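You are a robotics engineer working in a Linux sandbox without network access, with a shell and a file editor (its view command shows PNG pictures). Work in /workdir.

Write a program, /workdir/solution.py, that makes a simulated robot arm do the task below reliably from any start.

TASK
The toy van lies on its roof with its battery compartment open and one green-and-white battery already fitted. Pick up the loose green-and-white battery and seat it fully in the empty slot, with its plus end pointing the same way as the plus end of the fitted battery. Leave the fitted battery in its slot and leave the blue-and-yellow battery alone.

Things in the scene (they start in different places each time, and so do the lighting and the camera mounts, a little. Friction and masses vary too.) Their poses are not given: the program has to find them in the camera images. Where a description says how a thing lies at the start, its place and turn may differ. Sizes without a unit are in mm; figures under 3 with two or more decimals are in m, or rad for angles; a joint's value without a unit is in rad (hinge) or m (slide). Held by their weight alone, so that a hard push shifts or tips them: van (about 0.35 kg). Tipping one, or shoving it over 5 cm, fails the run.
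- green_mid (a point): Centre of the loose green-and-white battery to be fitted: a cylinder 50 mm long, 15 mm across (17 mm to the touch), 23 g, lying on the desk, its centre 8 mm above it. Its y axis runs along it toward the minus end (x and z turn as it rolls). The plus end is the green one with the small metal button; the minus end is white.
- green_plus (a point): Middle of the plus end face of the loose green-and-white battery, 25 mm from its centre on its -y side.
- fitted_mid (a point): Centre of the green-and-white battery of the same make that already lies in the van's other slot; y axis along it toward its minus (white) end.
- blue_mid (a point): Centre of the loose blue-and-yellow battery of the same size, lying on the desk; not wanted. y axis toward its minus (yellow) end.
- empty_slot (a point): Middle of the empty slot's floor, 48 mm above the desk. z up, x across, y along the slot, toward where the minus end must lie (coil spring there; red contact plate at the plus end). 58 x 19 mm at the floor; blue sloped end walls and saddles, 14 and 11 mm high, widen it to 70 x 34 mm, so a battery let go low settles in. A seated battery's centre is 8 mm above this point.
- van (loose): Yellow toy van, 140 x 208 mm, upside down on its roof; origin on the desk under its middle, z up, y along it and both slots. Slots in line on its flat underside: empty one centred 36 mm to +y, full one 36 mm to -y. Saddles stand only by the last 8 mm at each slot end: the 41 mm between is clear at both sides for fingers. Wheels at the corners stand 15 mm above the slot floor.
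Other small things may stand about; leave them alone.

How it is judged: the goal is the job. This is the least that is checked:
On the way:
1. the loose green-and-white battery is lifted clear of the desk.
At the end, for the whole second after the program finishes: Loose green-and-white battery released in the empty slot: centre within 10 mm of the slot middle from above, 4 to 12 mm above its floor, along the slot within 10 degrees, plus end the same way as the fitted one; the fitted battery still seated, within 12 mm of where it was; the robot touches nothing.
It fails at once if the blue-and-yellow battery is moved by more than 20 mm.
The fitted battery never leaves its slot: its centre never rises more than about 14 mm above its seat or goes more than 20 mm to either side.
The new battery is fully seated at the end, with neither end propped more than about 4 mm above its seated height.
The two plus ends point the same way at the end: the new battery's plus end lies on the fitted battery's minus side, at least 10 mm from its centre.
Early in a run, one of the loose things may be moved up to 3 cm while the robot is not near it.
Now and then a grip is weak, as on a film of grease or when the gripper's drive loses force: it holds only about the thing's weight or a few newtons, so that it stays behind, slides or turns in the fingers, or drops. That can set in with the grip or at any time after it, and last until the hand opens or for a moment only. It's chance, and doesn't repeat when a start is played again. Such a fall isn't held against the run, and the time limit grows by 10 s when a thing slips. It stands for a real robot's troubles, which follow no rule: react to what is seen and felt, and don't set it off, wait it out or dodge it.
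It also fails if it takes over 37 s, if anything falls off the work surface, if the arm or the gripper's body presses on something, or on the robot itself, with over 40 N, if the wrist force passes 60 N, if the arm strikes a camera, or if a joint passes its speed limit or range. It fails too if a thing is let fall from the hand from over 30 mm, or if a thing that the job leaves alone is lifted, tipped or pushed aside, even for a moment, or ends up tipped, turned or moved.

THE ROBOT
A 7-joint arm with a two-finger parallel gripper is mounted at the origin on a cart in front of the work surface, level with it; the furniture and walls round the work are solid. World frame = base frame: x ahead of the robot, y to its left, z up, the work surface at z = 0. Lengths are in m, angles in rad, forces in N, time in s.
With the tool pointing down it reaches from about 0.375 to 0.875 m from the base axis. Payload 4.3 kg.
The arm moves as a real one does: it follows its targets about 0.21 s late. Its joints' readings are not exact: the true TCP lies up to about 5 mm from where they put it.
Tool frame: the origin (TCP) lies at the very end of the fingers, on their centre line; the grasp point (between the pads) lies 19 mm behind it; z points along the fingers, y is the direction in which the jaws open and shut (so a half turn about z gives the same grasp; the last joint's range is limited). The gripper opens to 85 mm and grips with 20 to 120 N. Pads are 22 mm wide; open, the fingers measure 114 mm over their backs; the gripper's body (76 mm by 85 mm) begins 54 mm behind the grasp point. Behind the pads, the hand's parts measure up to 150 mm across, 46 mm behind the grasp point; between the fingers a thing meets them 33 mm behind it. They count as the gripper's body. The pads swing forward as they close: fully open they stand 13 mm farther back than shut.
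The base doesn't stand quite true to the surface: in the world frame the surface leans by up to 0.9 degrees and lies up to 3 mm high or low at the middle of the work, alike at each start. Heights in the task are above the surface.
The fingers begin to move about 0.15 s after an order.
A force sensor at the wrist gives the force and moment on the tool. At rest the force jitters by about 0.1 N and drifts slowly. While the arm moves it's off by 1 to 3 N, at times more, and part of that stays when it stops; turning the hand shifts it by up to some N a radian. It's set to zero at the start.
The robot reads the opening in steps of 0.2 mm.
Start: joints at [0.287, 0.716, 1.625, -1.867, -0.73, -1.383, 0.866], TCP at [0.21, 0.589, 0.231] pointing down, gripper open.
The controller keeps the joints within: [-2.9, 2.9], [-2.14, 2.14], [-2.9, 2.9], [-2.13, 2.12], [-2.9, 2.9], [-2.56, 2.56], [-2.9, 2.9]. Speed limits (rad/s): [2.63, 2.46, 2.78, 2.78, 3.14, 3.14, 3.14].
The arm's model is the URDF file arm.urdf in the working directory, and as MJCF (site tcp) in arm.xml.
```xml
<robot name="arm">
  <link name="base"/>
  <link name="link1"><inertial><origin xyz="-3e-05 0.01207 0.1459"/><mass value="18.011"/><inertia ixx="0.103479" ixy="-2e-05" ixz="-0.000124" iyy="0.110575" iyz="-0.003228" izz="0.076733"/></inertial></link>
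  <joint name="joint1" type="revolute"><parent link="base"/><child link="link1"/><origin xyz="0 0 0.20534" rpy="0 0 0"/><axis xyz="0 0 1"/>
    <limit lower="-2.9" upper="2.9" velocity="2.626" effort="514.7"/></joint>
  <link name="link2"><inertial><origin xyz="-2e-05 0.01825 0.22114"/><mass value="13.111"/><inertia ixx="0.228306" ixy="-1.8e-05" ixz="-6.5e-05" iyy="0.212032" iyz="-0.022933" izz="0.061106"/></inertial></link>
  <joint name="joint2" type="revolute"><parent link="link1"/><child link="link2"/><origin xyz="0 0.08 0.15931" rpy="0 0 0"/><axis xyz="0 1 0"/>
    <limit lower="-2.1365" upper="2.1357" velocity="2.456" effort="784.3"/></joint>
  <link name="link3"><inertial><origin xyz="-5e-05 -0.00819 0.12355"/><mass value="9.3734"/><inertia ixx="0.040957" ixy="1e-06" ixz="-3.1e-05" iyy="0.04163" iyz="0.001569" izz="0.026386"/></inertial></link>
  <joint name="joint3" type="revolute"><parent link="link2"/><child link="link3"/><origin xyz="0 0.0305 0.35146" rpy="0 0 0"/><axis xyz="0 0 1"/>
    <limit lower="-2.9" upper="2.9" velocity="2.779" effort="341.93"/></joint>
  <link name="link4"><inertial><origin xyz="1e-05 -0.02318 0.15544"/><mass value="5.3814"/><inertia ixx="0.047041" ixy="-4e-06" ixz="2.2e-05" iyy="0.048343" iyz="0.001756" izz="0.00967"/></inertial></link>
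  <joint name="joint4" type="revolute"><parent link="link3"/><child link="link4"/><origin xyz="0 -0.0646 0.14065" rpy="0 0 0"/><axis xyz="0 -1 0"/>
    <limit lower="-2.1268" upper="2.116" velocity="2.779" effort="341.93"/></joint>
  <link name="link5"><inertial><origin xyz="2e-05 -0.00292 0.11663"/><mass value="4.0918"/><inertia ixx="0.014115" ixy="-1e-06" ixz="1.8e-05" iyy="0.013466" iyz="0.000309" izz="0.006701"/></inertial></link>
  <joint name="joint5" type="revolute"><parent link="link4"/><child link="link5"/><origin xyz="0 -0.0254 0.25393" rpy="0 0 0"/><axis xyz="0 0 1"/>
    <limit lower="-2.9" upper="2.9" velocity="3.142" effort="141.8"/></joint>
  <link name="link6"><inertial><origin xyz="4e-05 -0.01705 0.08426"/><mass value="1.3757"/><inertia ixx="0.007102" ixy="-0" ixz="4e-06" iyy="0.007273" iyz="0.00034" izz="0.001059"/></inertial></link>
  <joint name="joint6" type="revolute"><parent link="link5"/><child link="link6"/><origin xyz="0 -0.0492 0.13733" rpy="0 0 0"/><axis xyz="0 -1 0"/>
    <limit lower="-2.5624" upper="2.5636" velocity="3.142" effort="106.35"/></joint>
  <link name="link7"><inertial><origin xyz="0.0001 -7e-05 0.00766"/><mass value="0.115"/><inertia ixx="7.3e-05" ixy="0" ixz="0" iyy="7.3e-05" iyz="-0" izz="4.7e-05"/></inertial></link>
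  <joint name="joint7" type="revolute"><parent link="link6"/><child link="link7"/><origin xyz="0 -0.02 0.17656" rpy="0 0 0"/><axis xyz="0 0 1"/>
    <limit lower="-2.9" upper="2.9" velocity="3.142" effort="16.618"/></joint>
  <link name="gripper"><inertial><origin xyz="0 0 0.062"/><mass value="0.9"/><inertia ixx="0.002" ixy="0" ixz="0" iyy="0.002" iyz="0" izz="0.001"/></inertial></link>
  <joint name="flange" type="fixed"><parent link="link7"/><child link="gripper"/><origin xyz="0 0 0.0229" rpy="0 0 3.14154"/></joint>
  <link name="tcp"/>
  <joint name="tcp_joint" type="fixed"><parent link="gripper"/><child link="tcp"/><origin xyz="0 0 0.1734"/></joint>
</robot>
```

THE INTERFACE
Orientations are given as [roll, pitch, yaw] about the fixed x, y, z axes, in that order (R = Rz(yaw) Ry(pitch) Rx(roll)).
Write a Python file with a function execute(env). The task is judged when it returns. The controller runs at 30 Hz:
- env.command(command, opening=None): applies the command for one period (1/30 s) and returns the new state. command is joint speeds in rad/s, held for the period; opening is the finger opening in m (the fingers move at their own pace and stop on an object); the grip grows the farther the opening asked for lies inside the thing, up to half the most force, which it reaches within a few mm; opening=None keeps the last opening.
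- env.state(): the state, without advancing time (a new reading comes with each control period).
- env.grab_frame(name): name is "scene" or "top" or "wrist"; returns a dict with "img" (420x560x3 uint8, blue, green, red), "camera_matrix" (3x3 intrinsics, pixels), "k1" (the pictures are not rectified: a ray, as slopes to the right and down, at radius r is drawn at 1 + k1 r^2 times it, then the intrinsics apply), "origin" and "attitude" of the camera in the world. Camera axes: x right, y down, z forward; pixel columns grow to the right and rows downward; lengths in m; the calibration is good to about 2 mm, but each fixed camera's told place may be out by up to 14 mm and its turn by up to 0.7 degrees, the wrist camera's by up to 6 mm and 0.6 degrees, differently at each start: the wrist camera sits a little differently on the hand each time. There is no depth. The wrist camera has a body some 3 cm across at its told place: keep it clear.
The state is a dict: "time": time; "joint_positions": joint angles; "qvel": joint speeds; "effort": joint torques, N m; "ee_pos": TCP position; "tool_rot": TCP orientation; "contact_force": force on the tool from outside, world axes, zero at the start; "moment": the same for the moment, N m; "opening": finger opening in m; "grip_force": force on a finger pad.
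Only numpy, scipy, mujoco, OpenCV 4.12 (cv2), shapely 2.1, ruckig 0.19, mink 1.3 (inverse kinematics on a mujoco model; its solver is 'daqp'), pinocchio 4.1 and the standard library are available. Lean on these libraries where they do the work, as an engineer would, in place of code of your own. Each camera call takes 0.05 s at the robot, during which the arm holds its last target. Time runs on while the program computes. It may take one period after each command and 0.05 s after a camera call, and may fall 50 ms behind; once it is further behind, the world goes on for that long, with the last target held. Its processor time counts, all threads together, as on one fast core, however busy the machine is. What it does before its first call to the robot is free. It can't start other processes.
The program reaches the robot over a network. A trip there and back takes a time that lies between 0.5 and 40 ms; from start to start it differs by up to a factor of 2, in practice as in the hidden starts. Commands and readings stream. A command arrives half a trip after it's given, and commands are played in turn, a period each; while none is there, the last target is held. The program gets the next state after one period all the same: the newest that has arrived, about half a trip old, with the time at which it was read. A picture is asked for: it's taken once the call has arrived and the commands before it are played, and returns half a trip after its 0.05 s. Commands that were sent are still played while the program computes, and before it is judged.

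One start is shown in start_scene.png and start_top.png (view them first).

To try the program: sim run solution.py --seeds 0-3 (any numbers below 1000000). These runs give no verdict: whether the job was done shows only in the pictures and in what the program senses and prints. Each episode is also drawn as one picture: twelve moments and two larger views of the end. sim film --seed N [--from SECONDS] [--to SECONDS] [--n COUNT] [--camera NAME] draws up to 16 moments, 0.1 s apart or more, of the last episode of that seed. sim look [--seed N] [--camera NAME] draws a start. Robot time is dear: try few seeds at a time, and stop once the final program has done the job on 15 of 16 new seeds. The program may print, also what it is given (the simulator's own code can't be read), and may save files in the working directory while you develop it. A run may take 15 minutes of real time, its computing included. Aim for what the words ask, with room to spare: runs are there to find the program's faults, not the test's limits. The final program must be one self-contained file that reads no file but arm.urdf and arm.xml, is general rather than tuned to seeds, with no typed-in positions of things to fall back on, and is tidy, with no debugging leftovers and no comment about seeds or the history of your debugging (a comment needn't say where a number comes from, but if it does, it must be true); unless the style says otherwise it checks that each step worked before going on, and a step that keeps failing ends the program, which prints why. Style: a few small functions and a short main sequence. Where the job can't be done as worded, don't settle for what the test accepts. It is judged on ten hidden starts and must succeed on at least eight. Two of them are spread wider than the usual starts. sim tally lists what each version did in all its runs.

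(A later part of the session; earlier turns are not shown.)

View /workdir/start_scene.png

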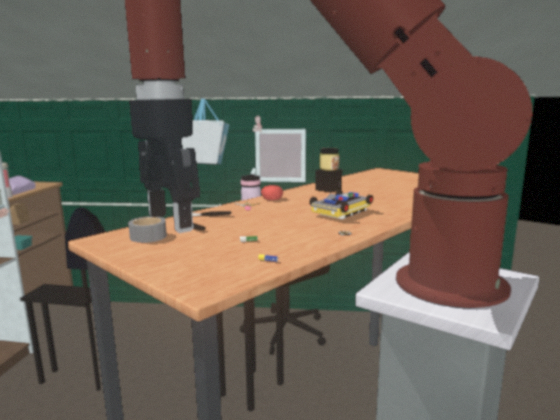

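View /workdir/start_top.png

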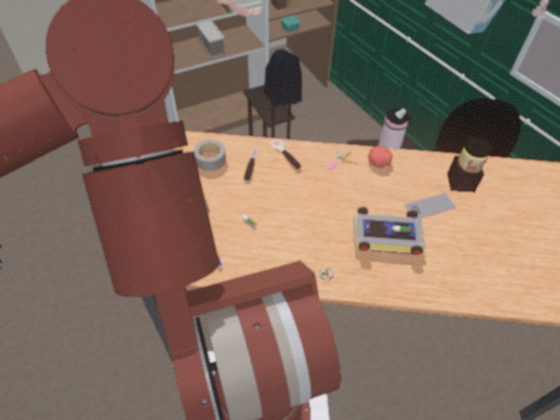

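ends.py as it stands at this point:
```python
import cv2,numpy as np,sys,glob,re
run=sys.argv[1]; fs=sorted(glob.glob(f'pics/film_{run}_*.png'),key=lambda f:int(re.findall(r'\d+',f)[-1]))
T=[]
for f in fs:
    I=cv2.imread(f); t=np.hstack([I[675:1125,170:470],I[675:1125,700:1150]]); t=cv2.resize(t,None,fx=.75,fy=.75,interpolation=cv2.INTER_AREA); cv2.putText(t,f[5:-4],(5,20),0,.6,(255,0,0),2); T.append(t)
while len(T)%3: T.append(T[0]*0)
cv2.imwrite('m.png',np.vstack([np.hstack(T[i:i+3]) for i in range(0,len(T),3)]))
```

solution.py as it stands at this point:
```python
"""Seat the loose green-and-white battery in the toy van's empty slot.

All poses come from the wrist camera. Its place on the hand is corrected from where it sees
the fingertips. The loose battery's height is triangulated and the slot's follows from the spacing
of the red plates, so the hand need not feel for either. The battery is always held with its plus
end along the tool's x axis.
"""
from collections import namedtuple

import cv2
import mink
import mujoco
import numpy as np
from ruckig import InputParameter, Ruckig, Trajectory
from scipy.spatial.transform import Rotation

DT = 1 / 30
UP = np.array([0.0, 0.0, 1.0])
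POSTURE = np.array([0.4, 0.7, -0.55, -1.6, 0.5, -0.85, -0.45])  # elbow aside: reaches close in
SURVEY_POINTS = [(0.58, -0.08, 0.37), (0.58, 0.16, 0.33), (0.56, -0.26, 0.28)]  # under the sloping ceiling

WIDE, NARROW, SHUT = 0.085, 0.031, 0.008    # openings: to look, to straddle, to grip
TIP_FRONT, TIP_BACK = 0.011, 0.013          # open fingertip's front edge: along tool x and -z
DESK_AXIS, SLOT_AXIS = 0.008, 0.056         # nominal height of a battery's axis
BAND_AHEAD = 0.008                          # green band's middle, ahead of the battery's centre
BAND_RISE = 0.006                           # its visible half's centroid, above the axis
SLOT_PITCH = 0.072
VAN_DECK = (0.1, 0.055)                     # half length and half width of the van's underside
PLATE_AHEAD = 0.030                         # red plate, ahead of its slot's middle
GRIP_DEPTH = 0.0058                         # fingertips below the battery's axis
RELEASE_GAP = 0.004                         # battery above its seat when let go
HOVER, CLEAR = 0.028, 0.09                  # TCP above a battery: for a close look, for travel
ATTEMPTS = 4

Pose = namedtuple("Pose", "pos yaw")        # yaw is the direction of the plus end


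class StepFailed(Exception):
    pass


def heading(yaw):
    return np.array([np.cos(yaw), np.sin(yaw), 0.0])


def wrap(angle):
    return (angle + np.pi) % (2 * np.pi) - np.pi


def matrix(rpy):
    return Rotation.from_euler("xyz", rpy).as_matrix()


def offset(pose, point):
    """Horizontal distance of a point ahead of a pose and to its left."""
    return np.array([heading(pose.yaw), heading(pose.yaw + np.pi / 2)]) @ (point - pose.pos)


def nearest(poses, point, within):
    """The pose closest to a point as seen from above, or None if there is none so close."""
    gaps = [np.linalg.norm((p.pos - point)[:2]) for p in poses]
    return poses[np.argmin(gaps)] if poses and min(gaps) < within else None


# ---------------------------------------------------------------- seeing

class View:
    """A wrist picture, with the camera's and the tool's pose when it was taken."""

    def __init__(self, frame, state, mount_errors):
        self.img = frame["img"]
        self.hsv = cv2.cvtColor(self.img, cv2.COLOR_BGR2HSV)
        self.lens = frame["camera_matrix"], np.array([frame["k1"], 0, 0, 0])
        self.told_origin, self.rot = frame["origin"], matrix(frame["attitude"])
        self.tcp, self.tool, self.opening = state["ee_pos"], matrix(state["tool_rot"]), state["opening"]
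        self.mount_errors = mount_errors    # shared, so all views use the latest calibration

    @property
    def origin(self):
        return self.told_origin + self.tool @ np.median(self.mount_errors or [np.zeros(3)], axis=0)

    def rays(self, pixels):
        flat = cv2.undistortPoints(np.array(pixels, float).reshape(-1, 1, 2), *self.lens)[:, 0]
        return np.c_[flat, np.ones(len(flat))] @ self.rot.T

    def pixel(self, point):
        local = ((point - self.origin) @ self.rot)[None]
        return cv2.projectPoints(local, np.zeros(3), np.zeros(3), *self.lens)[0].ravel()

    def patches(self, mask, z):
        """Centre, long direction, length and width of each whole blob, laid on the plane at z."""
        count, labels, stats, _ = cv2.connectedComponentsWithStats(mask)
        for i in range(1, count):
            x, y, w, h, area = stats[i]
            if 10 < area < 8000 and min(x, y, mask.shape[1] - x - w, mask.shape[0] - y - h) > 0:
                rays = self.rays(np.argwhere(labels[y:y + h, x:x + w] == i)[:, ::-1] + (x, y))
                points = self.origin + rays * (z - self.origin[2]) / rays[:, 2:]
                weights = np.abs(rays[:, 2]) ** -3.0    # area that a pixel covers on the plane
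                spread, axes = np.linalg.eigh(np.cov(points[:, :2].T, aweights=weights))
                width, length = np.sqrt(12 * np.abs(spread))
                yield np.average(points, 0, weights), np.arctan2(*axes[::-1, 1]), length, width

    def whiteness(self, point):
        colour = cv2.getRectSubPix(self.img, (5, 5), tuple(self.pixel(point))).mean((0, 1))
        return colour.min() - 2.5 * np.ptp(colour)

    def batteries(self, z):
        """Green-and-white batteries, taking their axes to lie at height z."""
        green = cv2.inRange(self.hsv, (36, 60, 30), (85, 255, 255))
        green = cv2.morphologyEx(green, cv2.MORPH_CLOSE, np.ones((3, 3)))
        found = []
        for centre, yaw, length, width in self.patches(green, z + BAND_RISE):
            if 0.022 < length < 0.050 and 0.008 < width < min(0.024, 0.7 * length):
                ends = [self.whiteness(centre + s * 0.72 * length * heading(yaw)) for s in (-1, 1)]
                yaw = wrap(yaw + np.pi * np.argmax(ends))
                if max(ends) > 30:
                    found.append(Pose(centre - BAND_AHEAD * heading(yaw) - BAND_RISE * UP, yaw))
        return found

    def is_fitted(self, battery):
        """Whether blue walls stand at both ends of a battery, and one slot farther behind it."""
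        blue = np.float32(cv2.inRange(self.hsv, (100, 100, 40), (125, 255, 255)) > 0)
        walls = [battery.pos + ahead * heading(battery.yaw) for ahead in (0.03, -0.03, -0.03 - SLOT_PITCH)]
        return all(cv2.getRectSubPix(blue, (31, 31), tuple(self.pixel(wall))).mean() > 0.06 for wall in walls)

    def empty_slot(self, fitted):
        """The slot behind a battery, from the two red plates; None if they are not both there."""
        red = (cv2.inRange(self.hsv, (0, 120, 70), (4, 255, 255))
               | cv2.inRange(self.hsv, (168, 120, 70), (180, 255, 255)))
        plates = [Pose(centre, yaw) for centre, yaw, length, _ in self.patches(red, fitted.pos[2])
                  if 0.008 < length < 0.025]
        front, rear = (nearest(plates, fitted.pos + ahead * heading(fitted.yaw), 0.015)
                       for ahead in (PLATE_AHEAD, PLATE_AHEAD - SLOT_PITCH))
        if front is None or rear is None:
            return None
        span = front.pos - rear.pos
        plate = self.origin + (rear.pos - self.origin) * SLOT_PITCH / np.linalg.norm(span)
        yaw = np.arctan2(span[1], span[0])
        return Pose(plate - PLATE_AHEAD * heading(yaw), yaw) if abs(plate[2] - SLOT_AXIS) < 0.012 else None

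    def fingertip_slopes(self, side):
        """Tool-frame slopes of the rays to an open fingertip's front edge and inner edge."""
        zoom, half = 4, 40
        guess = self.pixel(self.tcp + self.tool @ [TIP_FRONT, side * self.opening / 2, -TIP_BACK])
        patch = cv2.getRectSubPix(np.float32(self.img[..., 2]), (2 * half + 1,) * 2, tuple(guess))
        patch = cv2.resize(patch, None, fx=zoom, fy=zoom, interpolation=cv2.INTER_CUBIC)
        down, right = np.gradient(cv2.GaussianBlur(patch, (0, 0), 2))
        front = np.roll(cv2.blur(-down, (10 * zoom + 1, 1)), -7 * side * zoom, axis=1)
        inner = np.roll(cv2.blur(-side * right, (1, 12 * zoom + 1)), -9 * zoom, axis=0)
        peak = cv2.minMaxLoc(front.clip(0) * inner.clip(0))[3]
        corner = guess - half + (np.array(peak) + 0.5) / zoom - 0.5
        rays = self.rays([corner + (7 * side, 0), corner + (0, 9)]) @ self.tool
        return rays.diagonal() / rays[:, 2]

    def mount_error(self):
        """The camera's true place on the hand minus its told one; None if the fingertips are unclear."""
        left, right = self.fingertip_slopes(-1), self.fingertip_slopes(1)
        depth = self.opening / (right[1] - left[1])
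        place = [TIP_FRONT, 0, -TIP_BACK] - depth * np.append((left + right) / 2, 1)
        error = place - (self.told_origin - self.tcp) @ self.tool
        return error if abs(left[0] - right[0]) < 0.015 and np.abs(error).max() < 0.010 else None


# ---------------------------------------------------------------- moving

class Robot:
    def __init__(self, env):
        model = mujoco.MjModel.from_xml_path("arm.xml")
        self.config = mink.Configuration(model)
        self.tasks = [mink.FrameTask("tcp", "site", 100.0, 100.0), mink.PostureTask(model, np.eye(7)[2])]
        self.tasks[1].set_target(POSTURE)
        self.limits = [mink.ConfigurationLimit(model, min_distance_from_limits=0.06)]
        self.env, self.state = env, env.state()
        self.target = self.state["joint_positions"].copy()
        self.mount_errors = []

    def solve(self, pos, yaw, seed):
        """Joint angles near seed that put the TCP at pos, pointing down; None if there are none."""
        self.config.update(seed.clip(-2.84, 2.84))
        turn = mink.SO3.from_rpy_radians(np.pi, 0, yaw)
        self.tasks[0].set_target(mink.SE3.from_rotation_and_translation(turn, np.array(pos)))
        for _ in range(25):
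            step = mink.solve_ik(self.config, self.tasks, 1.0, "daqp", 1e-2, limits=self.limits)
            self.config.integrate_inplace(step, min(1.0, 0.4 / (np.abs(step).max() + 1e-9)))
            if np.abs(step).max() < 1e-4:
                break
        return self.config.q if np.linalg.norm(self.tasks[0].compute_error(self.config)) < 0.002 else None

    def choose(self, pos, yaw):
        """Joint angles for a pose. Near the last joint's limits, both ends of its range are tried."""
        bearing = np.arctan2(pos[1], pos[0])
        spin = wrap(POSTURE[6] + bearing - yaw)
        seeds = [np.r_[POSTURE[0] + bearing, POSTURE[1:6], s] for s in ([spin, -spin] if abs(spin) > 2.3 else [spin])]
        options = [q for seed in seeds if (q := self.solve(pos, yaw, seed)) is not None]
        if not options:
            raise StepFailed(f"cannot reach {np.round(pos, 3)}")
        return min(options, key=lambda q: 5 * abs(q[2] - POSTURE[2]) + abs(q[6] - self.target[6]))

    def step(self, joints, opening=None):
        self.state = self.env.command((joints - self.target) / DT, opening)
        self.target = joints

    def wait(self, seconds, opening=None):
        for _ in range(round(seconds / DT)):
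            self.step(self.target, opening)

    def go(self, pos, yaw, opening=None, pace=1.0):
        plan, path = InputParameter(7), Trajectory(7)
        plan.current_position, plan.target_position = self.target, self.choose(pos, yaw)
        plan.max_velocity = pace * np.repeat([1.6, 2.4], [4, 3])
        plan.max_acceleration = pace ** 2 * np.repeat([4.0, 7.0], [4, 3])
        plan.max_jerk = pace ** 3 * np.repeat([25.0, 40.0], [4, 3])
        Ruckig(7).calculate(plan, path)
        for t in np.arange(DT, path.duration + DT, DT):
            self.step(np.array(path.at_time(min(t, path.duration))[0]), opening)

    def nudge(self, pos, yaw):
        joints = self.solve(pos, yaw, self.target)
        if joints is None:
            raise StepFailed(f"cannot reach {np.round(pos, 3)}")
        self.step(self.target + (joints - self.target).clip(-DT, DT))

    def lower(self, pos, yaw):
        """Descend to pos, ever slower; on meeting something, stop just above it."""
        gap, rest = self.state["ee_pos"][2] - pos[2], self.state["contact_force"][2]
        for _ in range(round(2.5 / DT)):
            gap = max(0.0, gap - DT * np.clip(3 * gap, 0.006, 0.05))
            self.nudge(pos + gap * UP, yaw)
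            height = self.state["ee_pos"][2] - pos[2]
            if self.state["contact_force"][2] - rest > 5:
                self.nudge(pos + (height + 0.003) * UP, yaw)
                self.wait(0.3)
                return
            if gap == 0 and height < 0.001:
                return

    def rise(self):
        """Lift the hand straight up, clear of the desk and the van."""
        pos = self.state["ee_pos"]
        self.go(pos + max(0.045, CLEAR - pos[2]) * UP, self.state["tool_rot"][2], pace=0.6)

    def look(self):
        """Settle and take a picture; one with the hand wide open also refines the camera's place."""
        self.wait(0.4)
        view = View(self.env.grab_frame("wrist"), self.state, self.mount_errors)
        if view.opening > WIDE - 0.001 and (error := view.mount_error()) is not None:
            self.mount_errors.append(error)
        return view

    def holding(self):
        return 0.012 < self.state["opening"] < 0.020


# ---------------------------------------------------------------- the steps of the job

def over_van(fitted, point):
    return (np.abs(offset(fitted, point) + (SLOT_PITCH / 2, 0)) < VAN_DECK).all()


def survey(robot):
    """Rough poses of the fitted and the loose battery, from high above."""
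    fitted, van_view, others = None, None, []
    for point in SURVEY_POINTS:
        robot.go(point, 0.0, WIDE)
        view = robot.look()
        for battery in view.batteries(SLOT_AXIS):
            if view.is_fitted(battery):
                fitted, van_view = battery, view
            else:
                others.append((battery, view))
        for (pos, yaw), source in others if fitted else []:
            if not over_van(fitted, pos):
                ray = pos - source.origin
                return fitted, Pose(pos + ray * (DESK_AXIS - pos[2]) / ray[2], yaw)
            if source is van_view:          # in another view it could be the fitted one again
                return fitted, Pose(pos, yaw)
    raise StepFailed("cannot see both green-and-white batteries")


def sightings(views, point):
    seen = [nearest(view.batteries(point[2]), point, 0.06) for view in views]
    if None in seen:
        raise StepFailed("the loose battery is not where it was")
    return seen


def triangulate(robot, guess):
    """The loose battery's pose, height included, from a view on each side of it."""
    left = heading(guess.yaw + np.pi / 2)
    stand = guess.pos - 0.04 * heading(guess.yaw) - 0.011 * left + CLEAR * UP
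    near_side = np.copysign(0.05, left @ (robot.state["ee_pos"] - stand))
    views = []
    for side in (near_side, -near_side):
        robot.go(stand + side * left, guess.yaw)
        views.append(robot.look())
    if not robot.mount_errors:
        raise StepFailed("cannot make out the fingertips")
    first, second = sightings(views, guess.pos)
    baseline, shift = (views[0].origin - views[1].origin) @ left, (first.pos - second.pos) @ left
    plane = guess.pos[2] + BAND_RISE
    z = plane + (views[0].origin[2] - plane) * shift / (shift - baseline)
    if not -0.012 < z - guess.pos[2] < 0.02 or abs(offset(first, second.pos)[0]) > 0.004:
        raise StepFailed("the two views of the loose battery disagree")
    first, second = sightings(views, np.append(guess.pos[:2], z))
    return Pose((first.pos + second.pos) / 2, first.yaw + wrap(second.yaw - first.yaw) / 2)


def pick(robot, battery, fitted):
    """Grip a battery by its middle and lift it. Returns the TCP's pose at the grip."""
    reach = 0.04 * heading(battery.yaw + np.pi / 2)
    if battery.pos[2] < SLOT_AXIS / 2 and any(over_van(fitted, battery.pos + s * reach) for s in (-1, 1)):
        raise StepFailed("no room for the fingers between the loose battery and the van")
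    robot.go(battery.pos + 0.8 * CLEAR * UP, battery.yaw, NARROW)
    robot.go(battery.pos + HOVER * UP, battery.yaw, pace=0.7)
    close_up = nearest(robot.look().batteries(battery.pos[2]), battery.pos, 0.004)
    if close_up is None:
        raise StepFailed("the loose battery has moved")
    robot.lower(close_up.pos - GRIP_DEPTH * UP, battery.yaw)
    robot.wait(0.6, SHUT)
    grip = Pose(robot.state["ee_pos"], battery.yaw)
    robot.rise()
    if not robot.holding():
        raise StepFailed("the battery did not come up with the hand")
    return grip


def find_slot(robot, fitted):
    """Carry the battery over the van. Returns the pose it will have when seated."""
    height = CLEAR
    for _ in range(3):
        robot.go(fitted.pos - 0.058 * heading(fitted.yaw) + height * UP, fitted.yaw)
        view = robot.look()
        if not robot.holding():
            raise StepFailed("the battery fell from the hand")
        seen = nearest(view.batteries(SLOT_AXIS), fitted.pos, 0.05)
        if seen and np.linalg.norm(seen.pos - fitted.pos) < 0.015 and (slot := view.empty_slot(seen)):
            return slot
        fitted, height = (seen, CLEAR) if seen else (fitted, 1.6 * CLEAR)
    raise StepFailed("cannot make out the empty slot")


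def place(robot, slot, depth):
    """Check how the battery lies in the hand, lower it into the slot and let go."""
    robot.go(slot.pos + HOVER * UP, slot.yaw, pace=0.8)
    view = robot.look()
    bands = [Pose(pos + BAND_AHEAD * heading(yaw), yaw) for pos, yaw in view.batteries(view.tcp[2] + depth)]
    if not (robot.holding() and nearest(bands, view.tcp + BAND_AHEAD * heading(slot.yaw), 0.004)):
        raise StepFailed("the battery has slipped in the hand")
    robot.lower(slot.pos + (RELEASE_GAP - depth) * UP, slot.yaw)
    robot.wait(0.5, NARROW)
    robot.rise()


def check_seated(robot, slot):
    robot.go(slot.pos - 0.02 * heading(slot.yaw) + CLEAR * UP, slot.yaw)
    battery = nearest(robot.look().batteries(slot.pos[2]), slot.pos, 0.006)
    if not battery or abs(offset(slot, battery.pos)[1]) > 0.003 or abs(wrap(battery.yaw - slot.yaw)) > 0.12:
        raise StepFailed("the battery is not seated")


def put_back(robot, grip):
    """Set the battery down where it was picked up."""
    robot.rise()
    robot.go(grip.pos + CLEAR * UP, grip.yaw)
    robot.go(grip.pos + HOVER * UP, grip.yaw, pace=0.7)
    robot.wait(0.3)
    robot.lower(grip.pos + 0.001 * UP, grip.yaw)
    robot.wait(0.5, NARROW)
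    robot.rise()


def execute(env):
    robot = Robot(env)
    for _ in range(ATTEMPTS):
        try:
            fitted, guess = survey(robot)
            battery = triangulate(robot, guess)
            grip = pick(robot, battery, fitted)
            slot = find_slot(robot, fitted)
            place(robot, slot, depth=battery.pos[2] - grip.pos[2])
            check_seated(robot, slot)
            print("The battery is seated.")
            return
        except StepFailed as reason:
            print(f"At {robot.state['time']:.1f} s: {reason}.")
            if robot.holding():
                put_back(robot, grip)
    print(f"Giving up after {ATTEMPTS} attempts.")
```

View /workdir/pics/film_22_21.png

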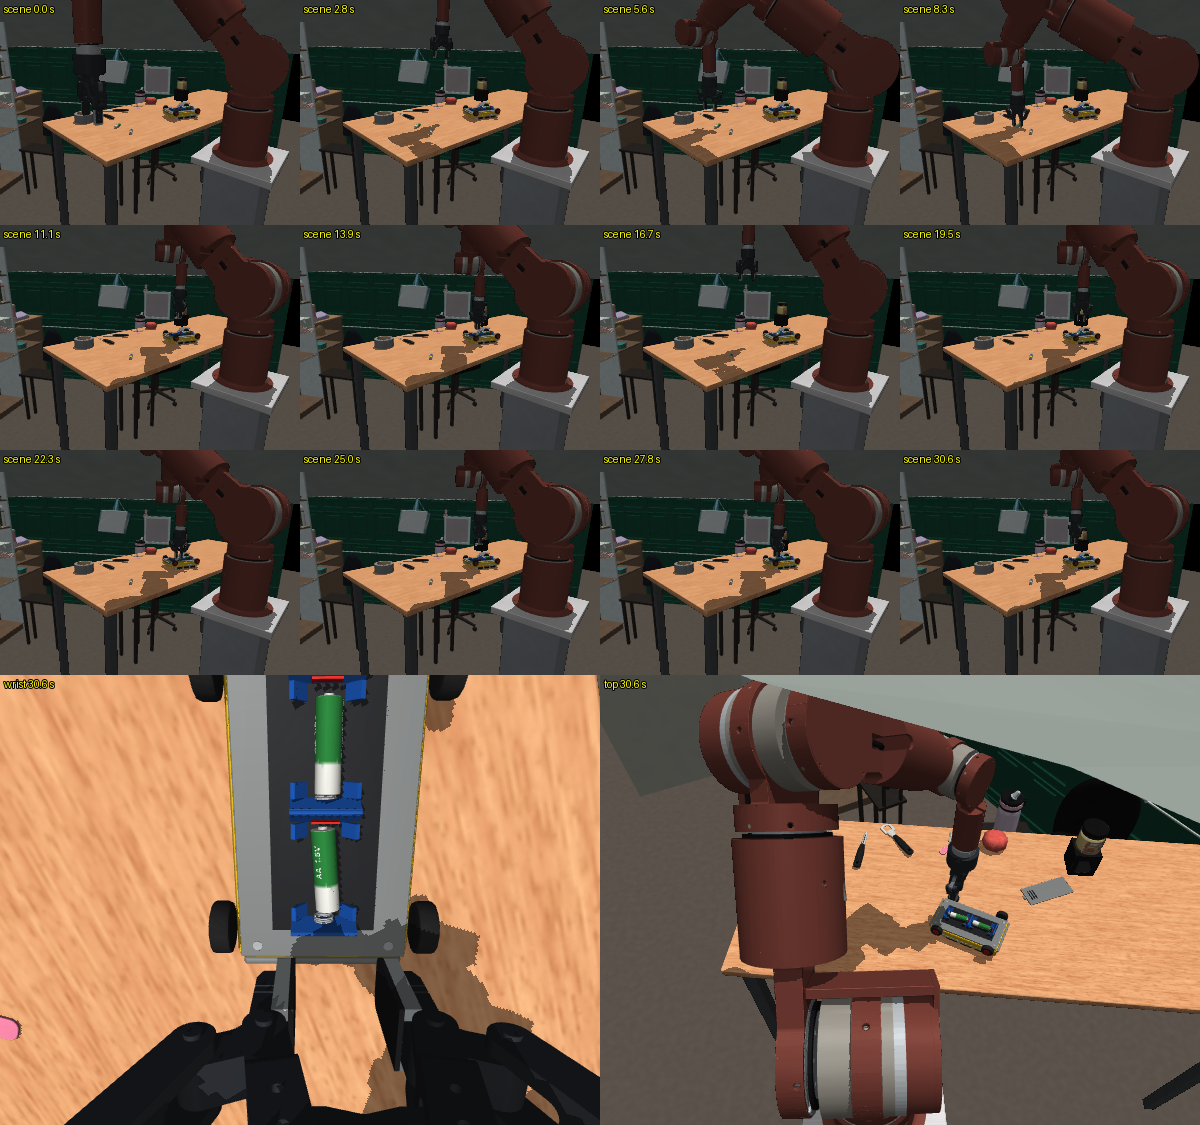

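```bash
cd /workdir; python3 - <<'E'
s=open('solution.py').read()
def rep(a,b):
    global s
    assert s.count(a)==1,a
    s=s.replace(a,b)
rep('''np.ones((3, 3)))
''','''np.ones((3, 3)))
        outlines, _ = cv2.findContours(green, cv2.RETR_EXTERNAL, cv2.CHAIN_APPROX_SIMPLE)
        cv2.drawContours(green, outlines, -1, 255, cv2.FILLED)      # cover the white lettering
''')
rep('''        seeds = [np.r_[POSTURE[0] + bearing, POSTURE[1:6], s] for s in ([spin, -spin] if abs(spin) > 2.3 else [spin])]
''','''        spins = [spin, -spin] if abs(spin) > 2.3 else [spin]
        starts = [np.r_[POSTURE[0] + bearing, POSTURE[1:6], s] for s in spins]
''')
rep("for seed in seeds if (q := self.solve(pos, yaw, seed))","for start in starts if (q := self.solve(pos, yaw, start))")
s=s.replace("yaw, seed):","yaw, start):").replace("near seed that","near start that").replace("seed.clip","start.clip")
rep("SURVEY_POINTS = [(0.58, -0.08, 0.37), (0.58, 0.16, 0.33), (0.56, -0.26, 0.28)]  # under the sloping ceiling","# Viewpoints that cover the desk and keep the wrist well under the sloping ceiling.\nSURVEY_POINTS = [(0.58, -0.08, 0.37), (0.58, 0.16, 0.33), (0.56, -0.26, 0.28)]")
open('solution.py','w').write(s)
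E
grep -n -i seed solution.py; sed -n 1,235p solution.py; sim run solution.py --seeds 100-107 | grep -v drawn; ls -t pics | head -1
```

```text
"""Seat the loose green-and-white battery in the toy van's empty slot.

All poses come from the wrist camera. Its place on the hand is corrected from where it sees
the fingertips. The loose battery's height is triangulated and the slot's follows from the spacing
of the red plates, so the hand need not feel for either. The battery is always held with its plus
end along the tool's x axis.
"""
from collections import namedtuple

import cv2
import mink
import mujoco
import numpy as np
from ruckig import InputParameter, Ruckig, Trajectory
from scipy.spatial.transform import Rotation

DT = 1 / 30
UP = np.array([0.0, 0.0, 1.0])
POSTURE = np.array([0.4, 0.7, -0.55, -1.6, 0.5, -0.85, -0.45])  # elbow aside: reaches close in
# Viewpoints that cover the desk and keep the wrist well under the sloping ceiling.
SURVEY_POINTS = [(0.58, -0.08, 0.37), (0.58, 0.16, 0.33), (0.56, -0.26, 0.28)]

WIDE, NARROW, SHUT = 0.085, 0.031, 0.008    # openings: to look, to straddle, to grip
TIP_FRONT, TIP_BACK = 0.011, 0.013          # open fingertip's front edge: along tool x and -z
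DESK_AXIS, SLOT_AXIS = 0.008, 0.056         # nominal height of a battery's axis
BAND_AHEAD = 0.008                          # green band's middle, ahead of the battery's centre
BAND_RISE = 0.006                           # its visible half's centroid, above the axis
SLOT_PITCH = 0.072
VAN_DECK = (0.1, 0.055)                     # half length and half width of the van's underside
PLATE_AHEAD = 0.030                         # red plate, ahead of its slot's middle
GRIP_DEPTH = 0.0058                         # fingertips below the battery's axis
RELEASE_GAP = 0.004                         # battery above its seat when let go
HOVER, CLEAR = 0.028, 0.09                  # TCP above a battery: for a close look, for travel
ATTEMPTS = 4

Pose = namedtuple("Pose", "pos yaw")        # yaw is the direction of the plus end


class StepFailed(Exception):
    pass


def heading(yaw):
    return np.array([np.cos(yaw), np.sin(yaw), 0.0])


def wrap(angle):
    return (angle + np.pi) % (2 * np.pi) - np.pi


def matrix(rpy):
    return Rotation.from_euler("xyz", rpy).as_matrix()


def offset(pose, point):
    """Horizontal distance of a point ahead of a pose and to its left."""
    return np.array([heading(pose.yaw), heading(pose.yaw + np.pi / 2)]) @ (point - pose.pos)


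def nearest(poses, point, within):
    """The pose closest to a point as seen from above, or None if there is none so close."""
    gaps = [np.linalg.norm((p.pos - point)[:2]) for p in poses]
    return poses[np.argmin(gaps)] if poses and min(gaps) < within else None


# ---------------------------------------------------------------- seeing

class View:
    """A wrist picture, with the camera's and the tool's pose when it was taken."""

    def __init__(self, frame, state, mount_errors):
        self.img = frame["img"]
        self.hsv = cv2.cvtColor(self.img, cv2.COLOR_BGR2HSV)
        self.lens = frame["camera_matrix"], np.array([frame["k1"], 0, 0, 0])
        self.told_origin, self.rot = frame["origin"], matrix(frame["attitude"])
        self.tcp, self.tool, self.opening = state["ee_pos"], matrix(state["tool_rot"]), state["opening"]
        self.mount_errors = mount_errors    # shared, so all views use the latest calibration

    @property
    def origin(self):
        return self.told_origin + self.tool @ np.median(self.mount_errors or [np.zeros(3)], axis=0)

    def rays(self, pixels):
        flat = cv2.undistortPoints(np.array(pixels, float).reshape(-1, 1, 2), *self.lens)[:, 0]
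        return np.c_[flat, np.ones(len(flat))] @ self.rot.T

    def pixel(self, point):
        local = ((point - self.origin) @ self.rot)[None]
        return cv2.projectPoints(local, np.zeros(3), np.zeros(3), *self.lens)[0].ravel()

    def patches(self, mask, z):
        """Centre, long direction, length and width of each whole blob, laid on the plane at z."""
        count, labels, stats, _ = cv2.connectedComponentsWithStats(mask)
        for i in range(1, count):
            x, y, w, h, area = stats[i]
            if 10 < area < 8000 and min(x, y, mask.shape[1] - x - w, mask.shape[0] - y - h) > 0:
                rays = self.rays(np.argwhere(labels[y:y + h, x:x + w] == i)[:, ::-1] + (x, y))
                points = self.origin + rays * (z - self.origin[2]) / rays[:, 2:]
                weights = np.abs(rays[:, 2]) ** -3.0    # area that a pixel covers on the plane
                spread, axes = np.linalg.eigh(np.cov(points[:, :2].T, aweights=weights))
                width, length = np.sqrt(12 * np.abs(spread))
                yield np.average(points, 0, weights), np.arctan2(*axes[::-1, 1]), length, width

    def whiteness(self, point):
        colour = cv2.getRectSubPix(self.img, (5, 5), tuple(self.pixel(point))).mean((0, 1))
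        return colour.min() - 2.5 * np.ptp(colour)

    def batteries(self, z):
        """Green-and-white batteries, taking their axes to lie at height z."""
        green = cv2.inRange(self.hsv, (36, 60, 30), (85, 255, 255))
        green = cv2.morphologyEx(green, cv2.MORPH_CLOSE, np.ones((3, 3)))
        outlines, _ = cv2.findContours(green, cv2.RETR_EXTERNAL, cv2.CHAIN_APPROX_SIMPLE)
        cv2.drawContours(green, outlines, -1, 255, cv2.FILLED)      # cover the white lettering
        found = []
        for centre, yaw, length, width in self.patches(green, z + BAND_RISE):
            if 0.022 < length < 0.050 and 0.008 < width < min(0.024, 0.7 * length):
                ends = [self.whiteness(centre + s * 0.72 * length * heading(yaw)) for s in (-1, 1)]
                yaw = wrap(yaw + np.pi * np.argmax(ends))
                if max(ends) > 30:
                    found.append(Pose(centre - BAND_AHEAD * heading(yaw) - BAND_RISE * UP, yaw))
        return found

    def is_fitted(self, battery):
        """Whether blue walls stand at both ends of a battery, and one slot farther behind it."""
        blue = np.float32(cv2.inRange(self.hsv, (100, 100, 40), (125, 255, 255)) > 0)
        walls = [battery.pos + ahead * heading(battery.yaw) for ahead in (0.03, -0.03, -0.03 - SLOT_PITCH)]
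        return all(cv2.getRectSubPix(blue, (31, 31), tuple(self.pixel(wall))).mean() > 0.06 for wall in walls)

    def empty_slot(self, fitted):
        """The slot behind a battery, from the two red plates; None if they are not both there."""
        red = (cv2.inRange(self.hsv, (0, 120, 70), (4, 255, 255))
               | cv2.inRange(self.hsv, (168, 120, 70), (180, 255, 255)))
        plates = [Pose(centre, yaw) for centre, yaw, length, _ in self.patches(red, fitted.pos[2])
                  if 0.008 < length < 0.025]
        front, rear = (nearest(plates, fitted.pos + ahead * heading(fitted.yaw), 0.015)
                       for ahead in (PLATE_AHEAD, PLATE_AHEAD - SLOT_PITCH))
        if front is None or rear is None:
            return None
        span = front.pos - rear.pos
        plate = self.origin + (rear.pos - self.origin) * SLOT_PITCH / np.linalg.norm(span)
        yaw = np.arctan2(span[1], span[0])
        return Pose(plate - PLATE_AHEAD * heading(yaw), yaw) if abs(plate[2] - SLOT_AXIS) < 0.012 else None

    def fingertip_slopes(self, side):
        """Tool-frame slopes of the rays to an open fingertip's front edge and inner edge."""
        zoom, half = 4, 40
        guess = self.pixel(self.tcp + self.tool @ [TIP_FRONT, side * self.opening / 2, -TIP_BACK])
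        patch = cv2.getRectSubPix(np.float32(self.img[..., 2]), (2 * half + 1,) * 2, tuple(guess))
        patch = cv2.resize(patch, None, fx=zoom, fy=zoom, interpolation=cv2.INTER_CUBIC)
        down, right = np.gradient(cv2.GaussianBlur(patch, (0, 0), 2))
        front = np.roll(cv2.blur(-down, (10 * zoom + 1, 1)), -7 * side * zoom, axis=1)
        inner = np.roll(cv2.blur(-side * right, (1, 12 * zoom + 1)), -9 * zoom, axis=0)
        peak = cv2.minMaxLoc(front.clip(0) * inner.clip(0))[3]
        corner = guess - half + (np.array(peak) + 0.5) / zoom - 0.5
        rays = self.rays([corner + (7 * side, 0), corner + (0, 9)]) @ self.tool
        return rays.diagonal() / rays[:, 2]

    def mount_error(self):
        """The camera's true place on the hand minus its told one; None if the fingertips are unclear."""
        left, right = self.fingertip_slopes(-1), self.fingertip_slopes(1)
        depth = self.opening / (right[1] - left[1])
        place = [TIP_FRONT, 0, -TIP_BACK] - depth * np.append((left + right) / 2, 1)
        error = place - (self.told_origin - self.tcp) @ self.tool
        return error if abs(left[0] - right[0]) < 0.015 and np.abs(error).max() < 0.010 else None


# ---------------------------------------------------------------- moving

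class Robot:
    def __init__(self, env):
        model = mujoco.MjModel.from_xml_path("arm.xml")
        self.config = mink.Configuration(model)
        self.tasks = [mink.FrameTask("tcp", "site", 100.0, 100.0), mink.PostureTask(model, np.eye(7)[2])]
        self.tasks[1].set_target(POSTURE)
        self.limits = [mink.ConfigurationLimit(model, min_distance_from_limits=0.06)]
        self.env, self.state = env, env.state()
        self.target = self.state["joint_positions"].copy()
        self.mount_errors = []

    def solve(self, pos, yaw, start):
        """Joint angles near start that put the TCP at pos, pointing down; None if there are none."""
        self.config.update(start.clip(-2.84, 2.84))
        turn = mink.SO3.from_rpy_radians(np.pi, 0, yaw)
        self.tasks[0].set_target(mink.SE3.from_rotation_and_translation(turn, np.array(pos)))
        for _ in range(25):
            step = mink.solve_ik(self.config, self.tasks, 1.0, "daqp", 1e-2, limits=self.limits)
            self.config.integrate_inplace(step, min(1.0, 0.4 / (np.abs(step).max() + 1e-9)))
            if np.abs(step).max() < 1e-4:
                break
        return self.config.q if np.linalg.norm(self.tasks[0].compute_error(self.config)) < 0.002 else None

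    def choose(self, pos, yaw):
        """Joint angles for a pose. Near the last joint's limits, both ends of its range are tried."""
        bearing = np.arctan2(pos[1], pos[0])
        spin = wrap(POSTURE[6] + bearing - yaw)
        spins = [spin, -spin] if abs(spin) > 2.3 else [spin]
        starts = [np.r_[POSTURE[0] + bearing, POSTURE[1:6], s] for s in spins]
        options = [q for start in starts if (q := self.solve(pos, yaw, start)) is not None]
        if not options:
            raise StepFailed(f"cannot reach {np.round(pos, 3)}")
        return min(options, key=lambda q: 5 * abs(q[2] - POSTURE[2]) + abs(q[6] - self.target[6]))

    def step(self, joints, opening=None):
        self.state = self.env.command((joints - self.target) / DT, opening)
        self.target = joints

    def wait(self, seconds, opening=None):
        for _ in range(round(seconds / DT)):
            self.step(self.target, opening)

    def go(self, pos, yaw, opening=None, pace=1.0):
        plan, path = InputParameter(7), Trajectory(7)
        plan.current_position, plan.target_position = self.target, self.choose(pos, yaw)
        plan.max_velocity = pace * np.repeat([1.6, 2.4], [4, 3])
        plan.max_acceleration = pace ** 2 * np.repeat([4.0, 7.0], [4, 3])
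        plan.max_jerk = pace ** 3 * np.repeat([25.0, 40.0], [4, 3])
        Ruckig(7).calculate(plan, path)
        for t in np.arange(DT, path.duration + DT, DT):
            self.step(np.array(path.at_time(min(t, path.duration))[0]), opening)

    def nudge(self, pos, yaw):
        joints = self.solve(pos, yaw, self.target)
        if joints is None:
            raise StepFailed(f"cannot reach {np.round(pos, 3)}")
        self.step(self.target + (joints - self.target).clip(-DT, DT))

    def lower(self, pos, yaw):
        """Descend to pos, ever slower; on meeting something, stop just above it."""
        gap, rest = self.state["ee_pos"][2] - pos[2], self.state["contact_force"][2]
        for _ in range(round(2.5 / DT)):
            gap = max(0.0, gap - DT * np.clip(3 * gap, 0.006, 0.05))
            self.nudge(pos + gap * UP, yaw)
            height = self.state["ee_pos"][2] - pos[2]
            if self.state["contact_force"][2] - rest > 5:
                self.nudge(pos + (height + 0.003) * UP, yaw)
seed 100: ran (16.75 s)
  peaks (forces smoothed over 0.04 s; joint_speed as a share of its limit): {'wrist_N': 15.89, 'joint_speed': 0.68}
  printed:
    The battery is seated.
seed 101: ran (18.78 s)
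  peaks (forces smoothed over 0.04 s; joint_speed as a share of its limit): {'wrist_N': 16.45, 'joint_speed': 0.76}
  printed:
    The battery is seated.
seed 102: ran (17.22 s)
  peaks (forces smoothed over 0.04 s; joint_speed as a share of its limit): {'wrist_N': 17.6, 'joint_speed': 0.73}
  printed:
    The battery is seated.
seed 103: ran (20.46 s)
  peaks (forces smoothed over 0.04 s; joint_speed as a share of its limit): {'wrist_N': 20.1, 'joint_speed': 0.75}
  printed:
    The battery is seated.
seed 104: ran (16.79 s)
  peaks (forces smoothed over 0.04 s; joint_speed as a share of its limit): {'wrist_N': 12.26, 'joint_speed': 0.72}
  printed:
    The battery is seated.
seed 105: ran (17.72 s)
  peaks (forces smoothed over 0.04 s; joint_speed as a share of its limit): {'wrist_N': 16.58, 'joint_speed': 0.76}
  printed:
    The battery is seated.
seed 106: ran (21.26 s)
  peaks (forces smoothed over 0.04 s; joint_speed as a share of its limit): {'wrist_N': 18.21, 'joint_speed': 0.76}
  printed:
    The battery is seated.
seed 107: ran (17.88 s)
  peaks (forces smoothed over 0.04 s; joint_speed as a share of its limit): {'wrist_N': 13.15, 'joint_speed': 0.76}
  printed:
    The battery is seated.
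8 run
film_31_107.png
```

```bash
cd /workdir; sim run solution.py --seeds 108-115 | grep -v -e drawn -e printed; ls pics | grep -E '_1[01][0-9].png'; sed -i "s|f'pics/film_{run}_\*.png'|'pics/film_*_1[01][0-9].png'|; s/%3/%4/; s/i+3/i+4/; s/len(T),3/len(T),4/; s/fx=.75,fy=.75/fx=.62,fy=.62/" ends.py; python3 ends.py x; sim tally solution.py
```

View /workdir/m.png

```text
seed 108: ran (16.99 s)
  peaks (forces smoothed over 0.04 s; joint_speed as a share of its limit): {'wrist_N': 15.56, 'joint_speed': 0.74}
    The battery is seated.
seed 109: ran (16.98 s)
  peaks (forces smoothed over 0.04 s; joint_speed as a share of its limit): {'wrist_N': 12.74, 'joint_speed': 0.73}
    The battery is seated.
seed 110: ran (17.66 s)
  peaks (forces smoothed over 0.04 s; joint_speed as a share of its limit): {'wrist_N': 15.07, 'joint_speed': 0.76}
    The battery is seated.
seed 111: ran (17.99 s)
  peaks (forces smoothed over 0.04 s; joint_speed as a share of its limit): {'wrist_N': 16.3, 'joint_speed': 0.76}
    The battery is seated.
seed 112: ran (19.15 s)
  peaks (forces smoothed over 0.04 s; joint_speed as a share of its limit): {'wrist_N': 19.8, 'joint_speed': 0.76}
    The battery is seated.
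seed 113: ran (20.66 s)
  peaks (forces smoothed over 0.04 s; joint_speed as a share of its limit): {'wrist_N': 14.46, 'joint_speed': 0.76}
    The battery is seated.
seed 114: ran (21.42 s)
  peaks (forces smoothed over 0.04 s; joint_speed as a share of its limit): {'wrist_N': 18.81, 'joint_speed': 0.76}
    The battery is seated.
seed 115: ran (16.92 s)
  peaks (forces smoothed over 0.04 s; joint_speed as a share of its limit): {'wrist_N': 13.82, 'joint_speed': 0.58}
    The battery is seated.
8 run
film_31_100.png
film_31_101.png
film_31_102.png
film_31_103.png
film_31_104.png
film_31_105.png
film_31_106.png
film_31_107.png
film_39_108.png
film_39_109.png
film_39_110.png
film_39_111.png
film_39_112.png
film_39_113.png
film_39_114.png
film_39_115.png
version 1, p0.py: 1 runs, on seeds 1; peak wrist force 0 N, highest fall 0 mm, largest shift of a thing to be left alone 0 mm
version 2, p1.py: 1 runs, on seeds 1; peak wrist force 67 N, highest fall 0 mm, largest shift of a thing to be left alone 0 mm
version 3, p1.py: 1 runs, on seeds 1; peak wrist force 38 N, highest fall 0 mm, largest shift of a thing to be left alone 0 mm
version 4, dev.py: 2 runs, on seeds 1-2; peak wrist force 43 N, highest fall 2 mm, largest shift of a thing to be left alone 0 mm
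version 5, p2.py: 1 runs, on seeds 1; peak wrist force 2 N, highest fall 0 mm, largest shift of a thing to be left alone 0 mm
version 6, dev.py: 4 runs, on seeds 2-5; peak wrist force 20 N, highest fall 1 mm, largest shift of a thing to be left alone 0 mm
version 7, dev.py: 6 runs, on seeds 6-11; peak wrist force 20 N, highest fall 2 mm, largest shift of a thing to be left alone 0 mm
version 8, dev.py: 4 runs, on seeds 12-15; peak wrist force 19 N, highest fall 2 mm, largest shift of a thing to be left alone 0 mm
version 9, dev.py: 1 runs, on seeds 20; peak wrist force 11 N, highest fall 1 mm, largest shift of a thing to be left alone 0 mm
version 10, dev.py: 1 runs, on seeds 21; peak wrist force 22 N, highest fall 12 mm, largest shift of a thing to be left alone 1 mm
version 11, dev.py: 1 runs, on seeds 22; peak wrist force 19 N, highest fall 10 mm, largest shift of a thing to be left alone 0 mm
version 12, solution.py as it stands: 16 runs, on seeds 100-115; peak wrist force 20 N, highest fall 1 mm, largest shift of a thing to be left alone 0 mm
```

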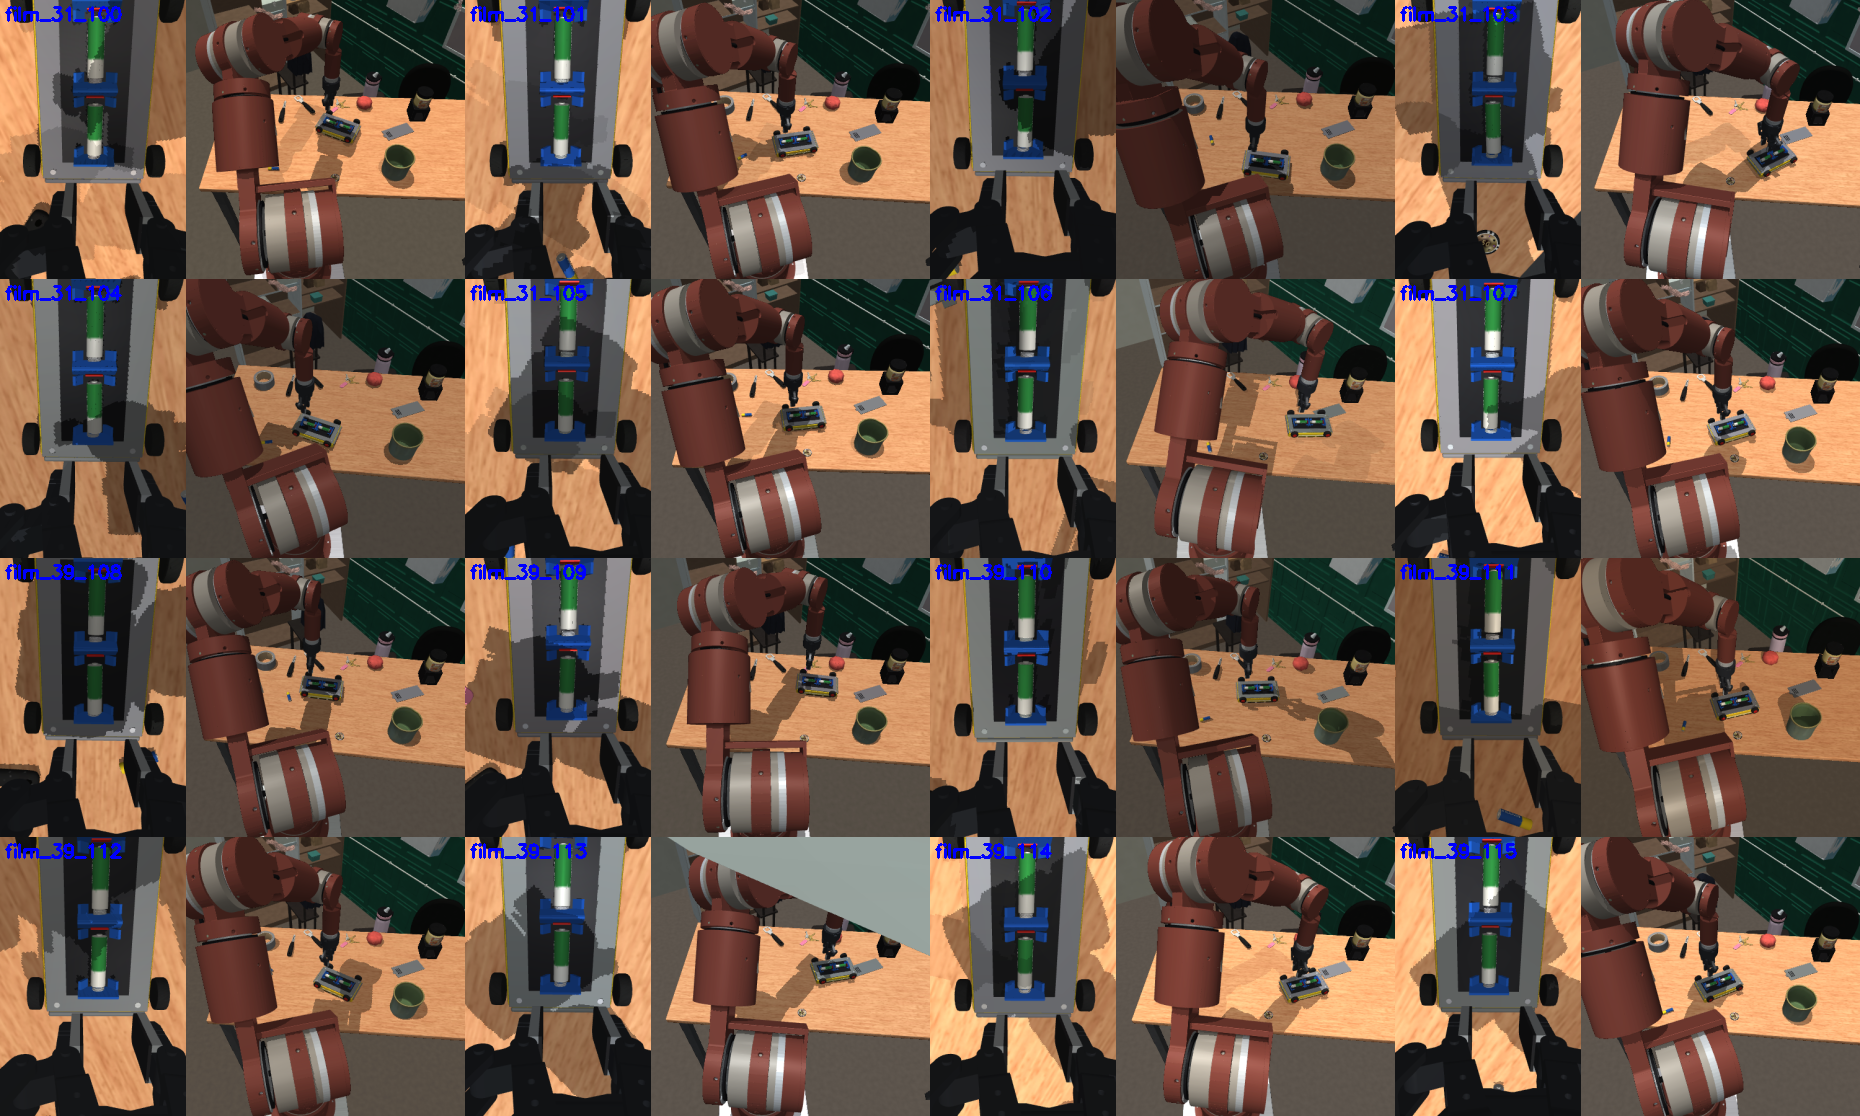

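```bash
cd /workdir; rm -rf d __pycache__ dev.py ends.py f[ABC].py lib0.py m.png m2.png p[012].py t.py tail.py touch.py u.py; ls
```

```text
arm.urdf
arm.xml
pics
solution.py
start_scene.png
start_top.png
```

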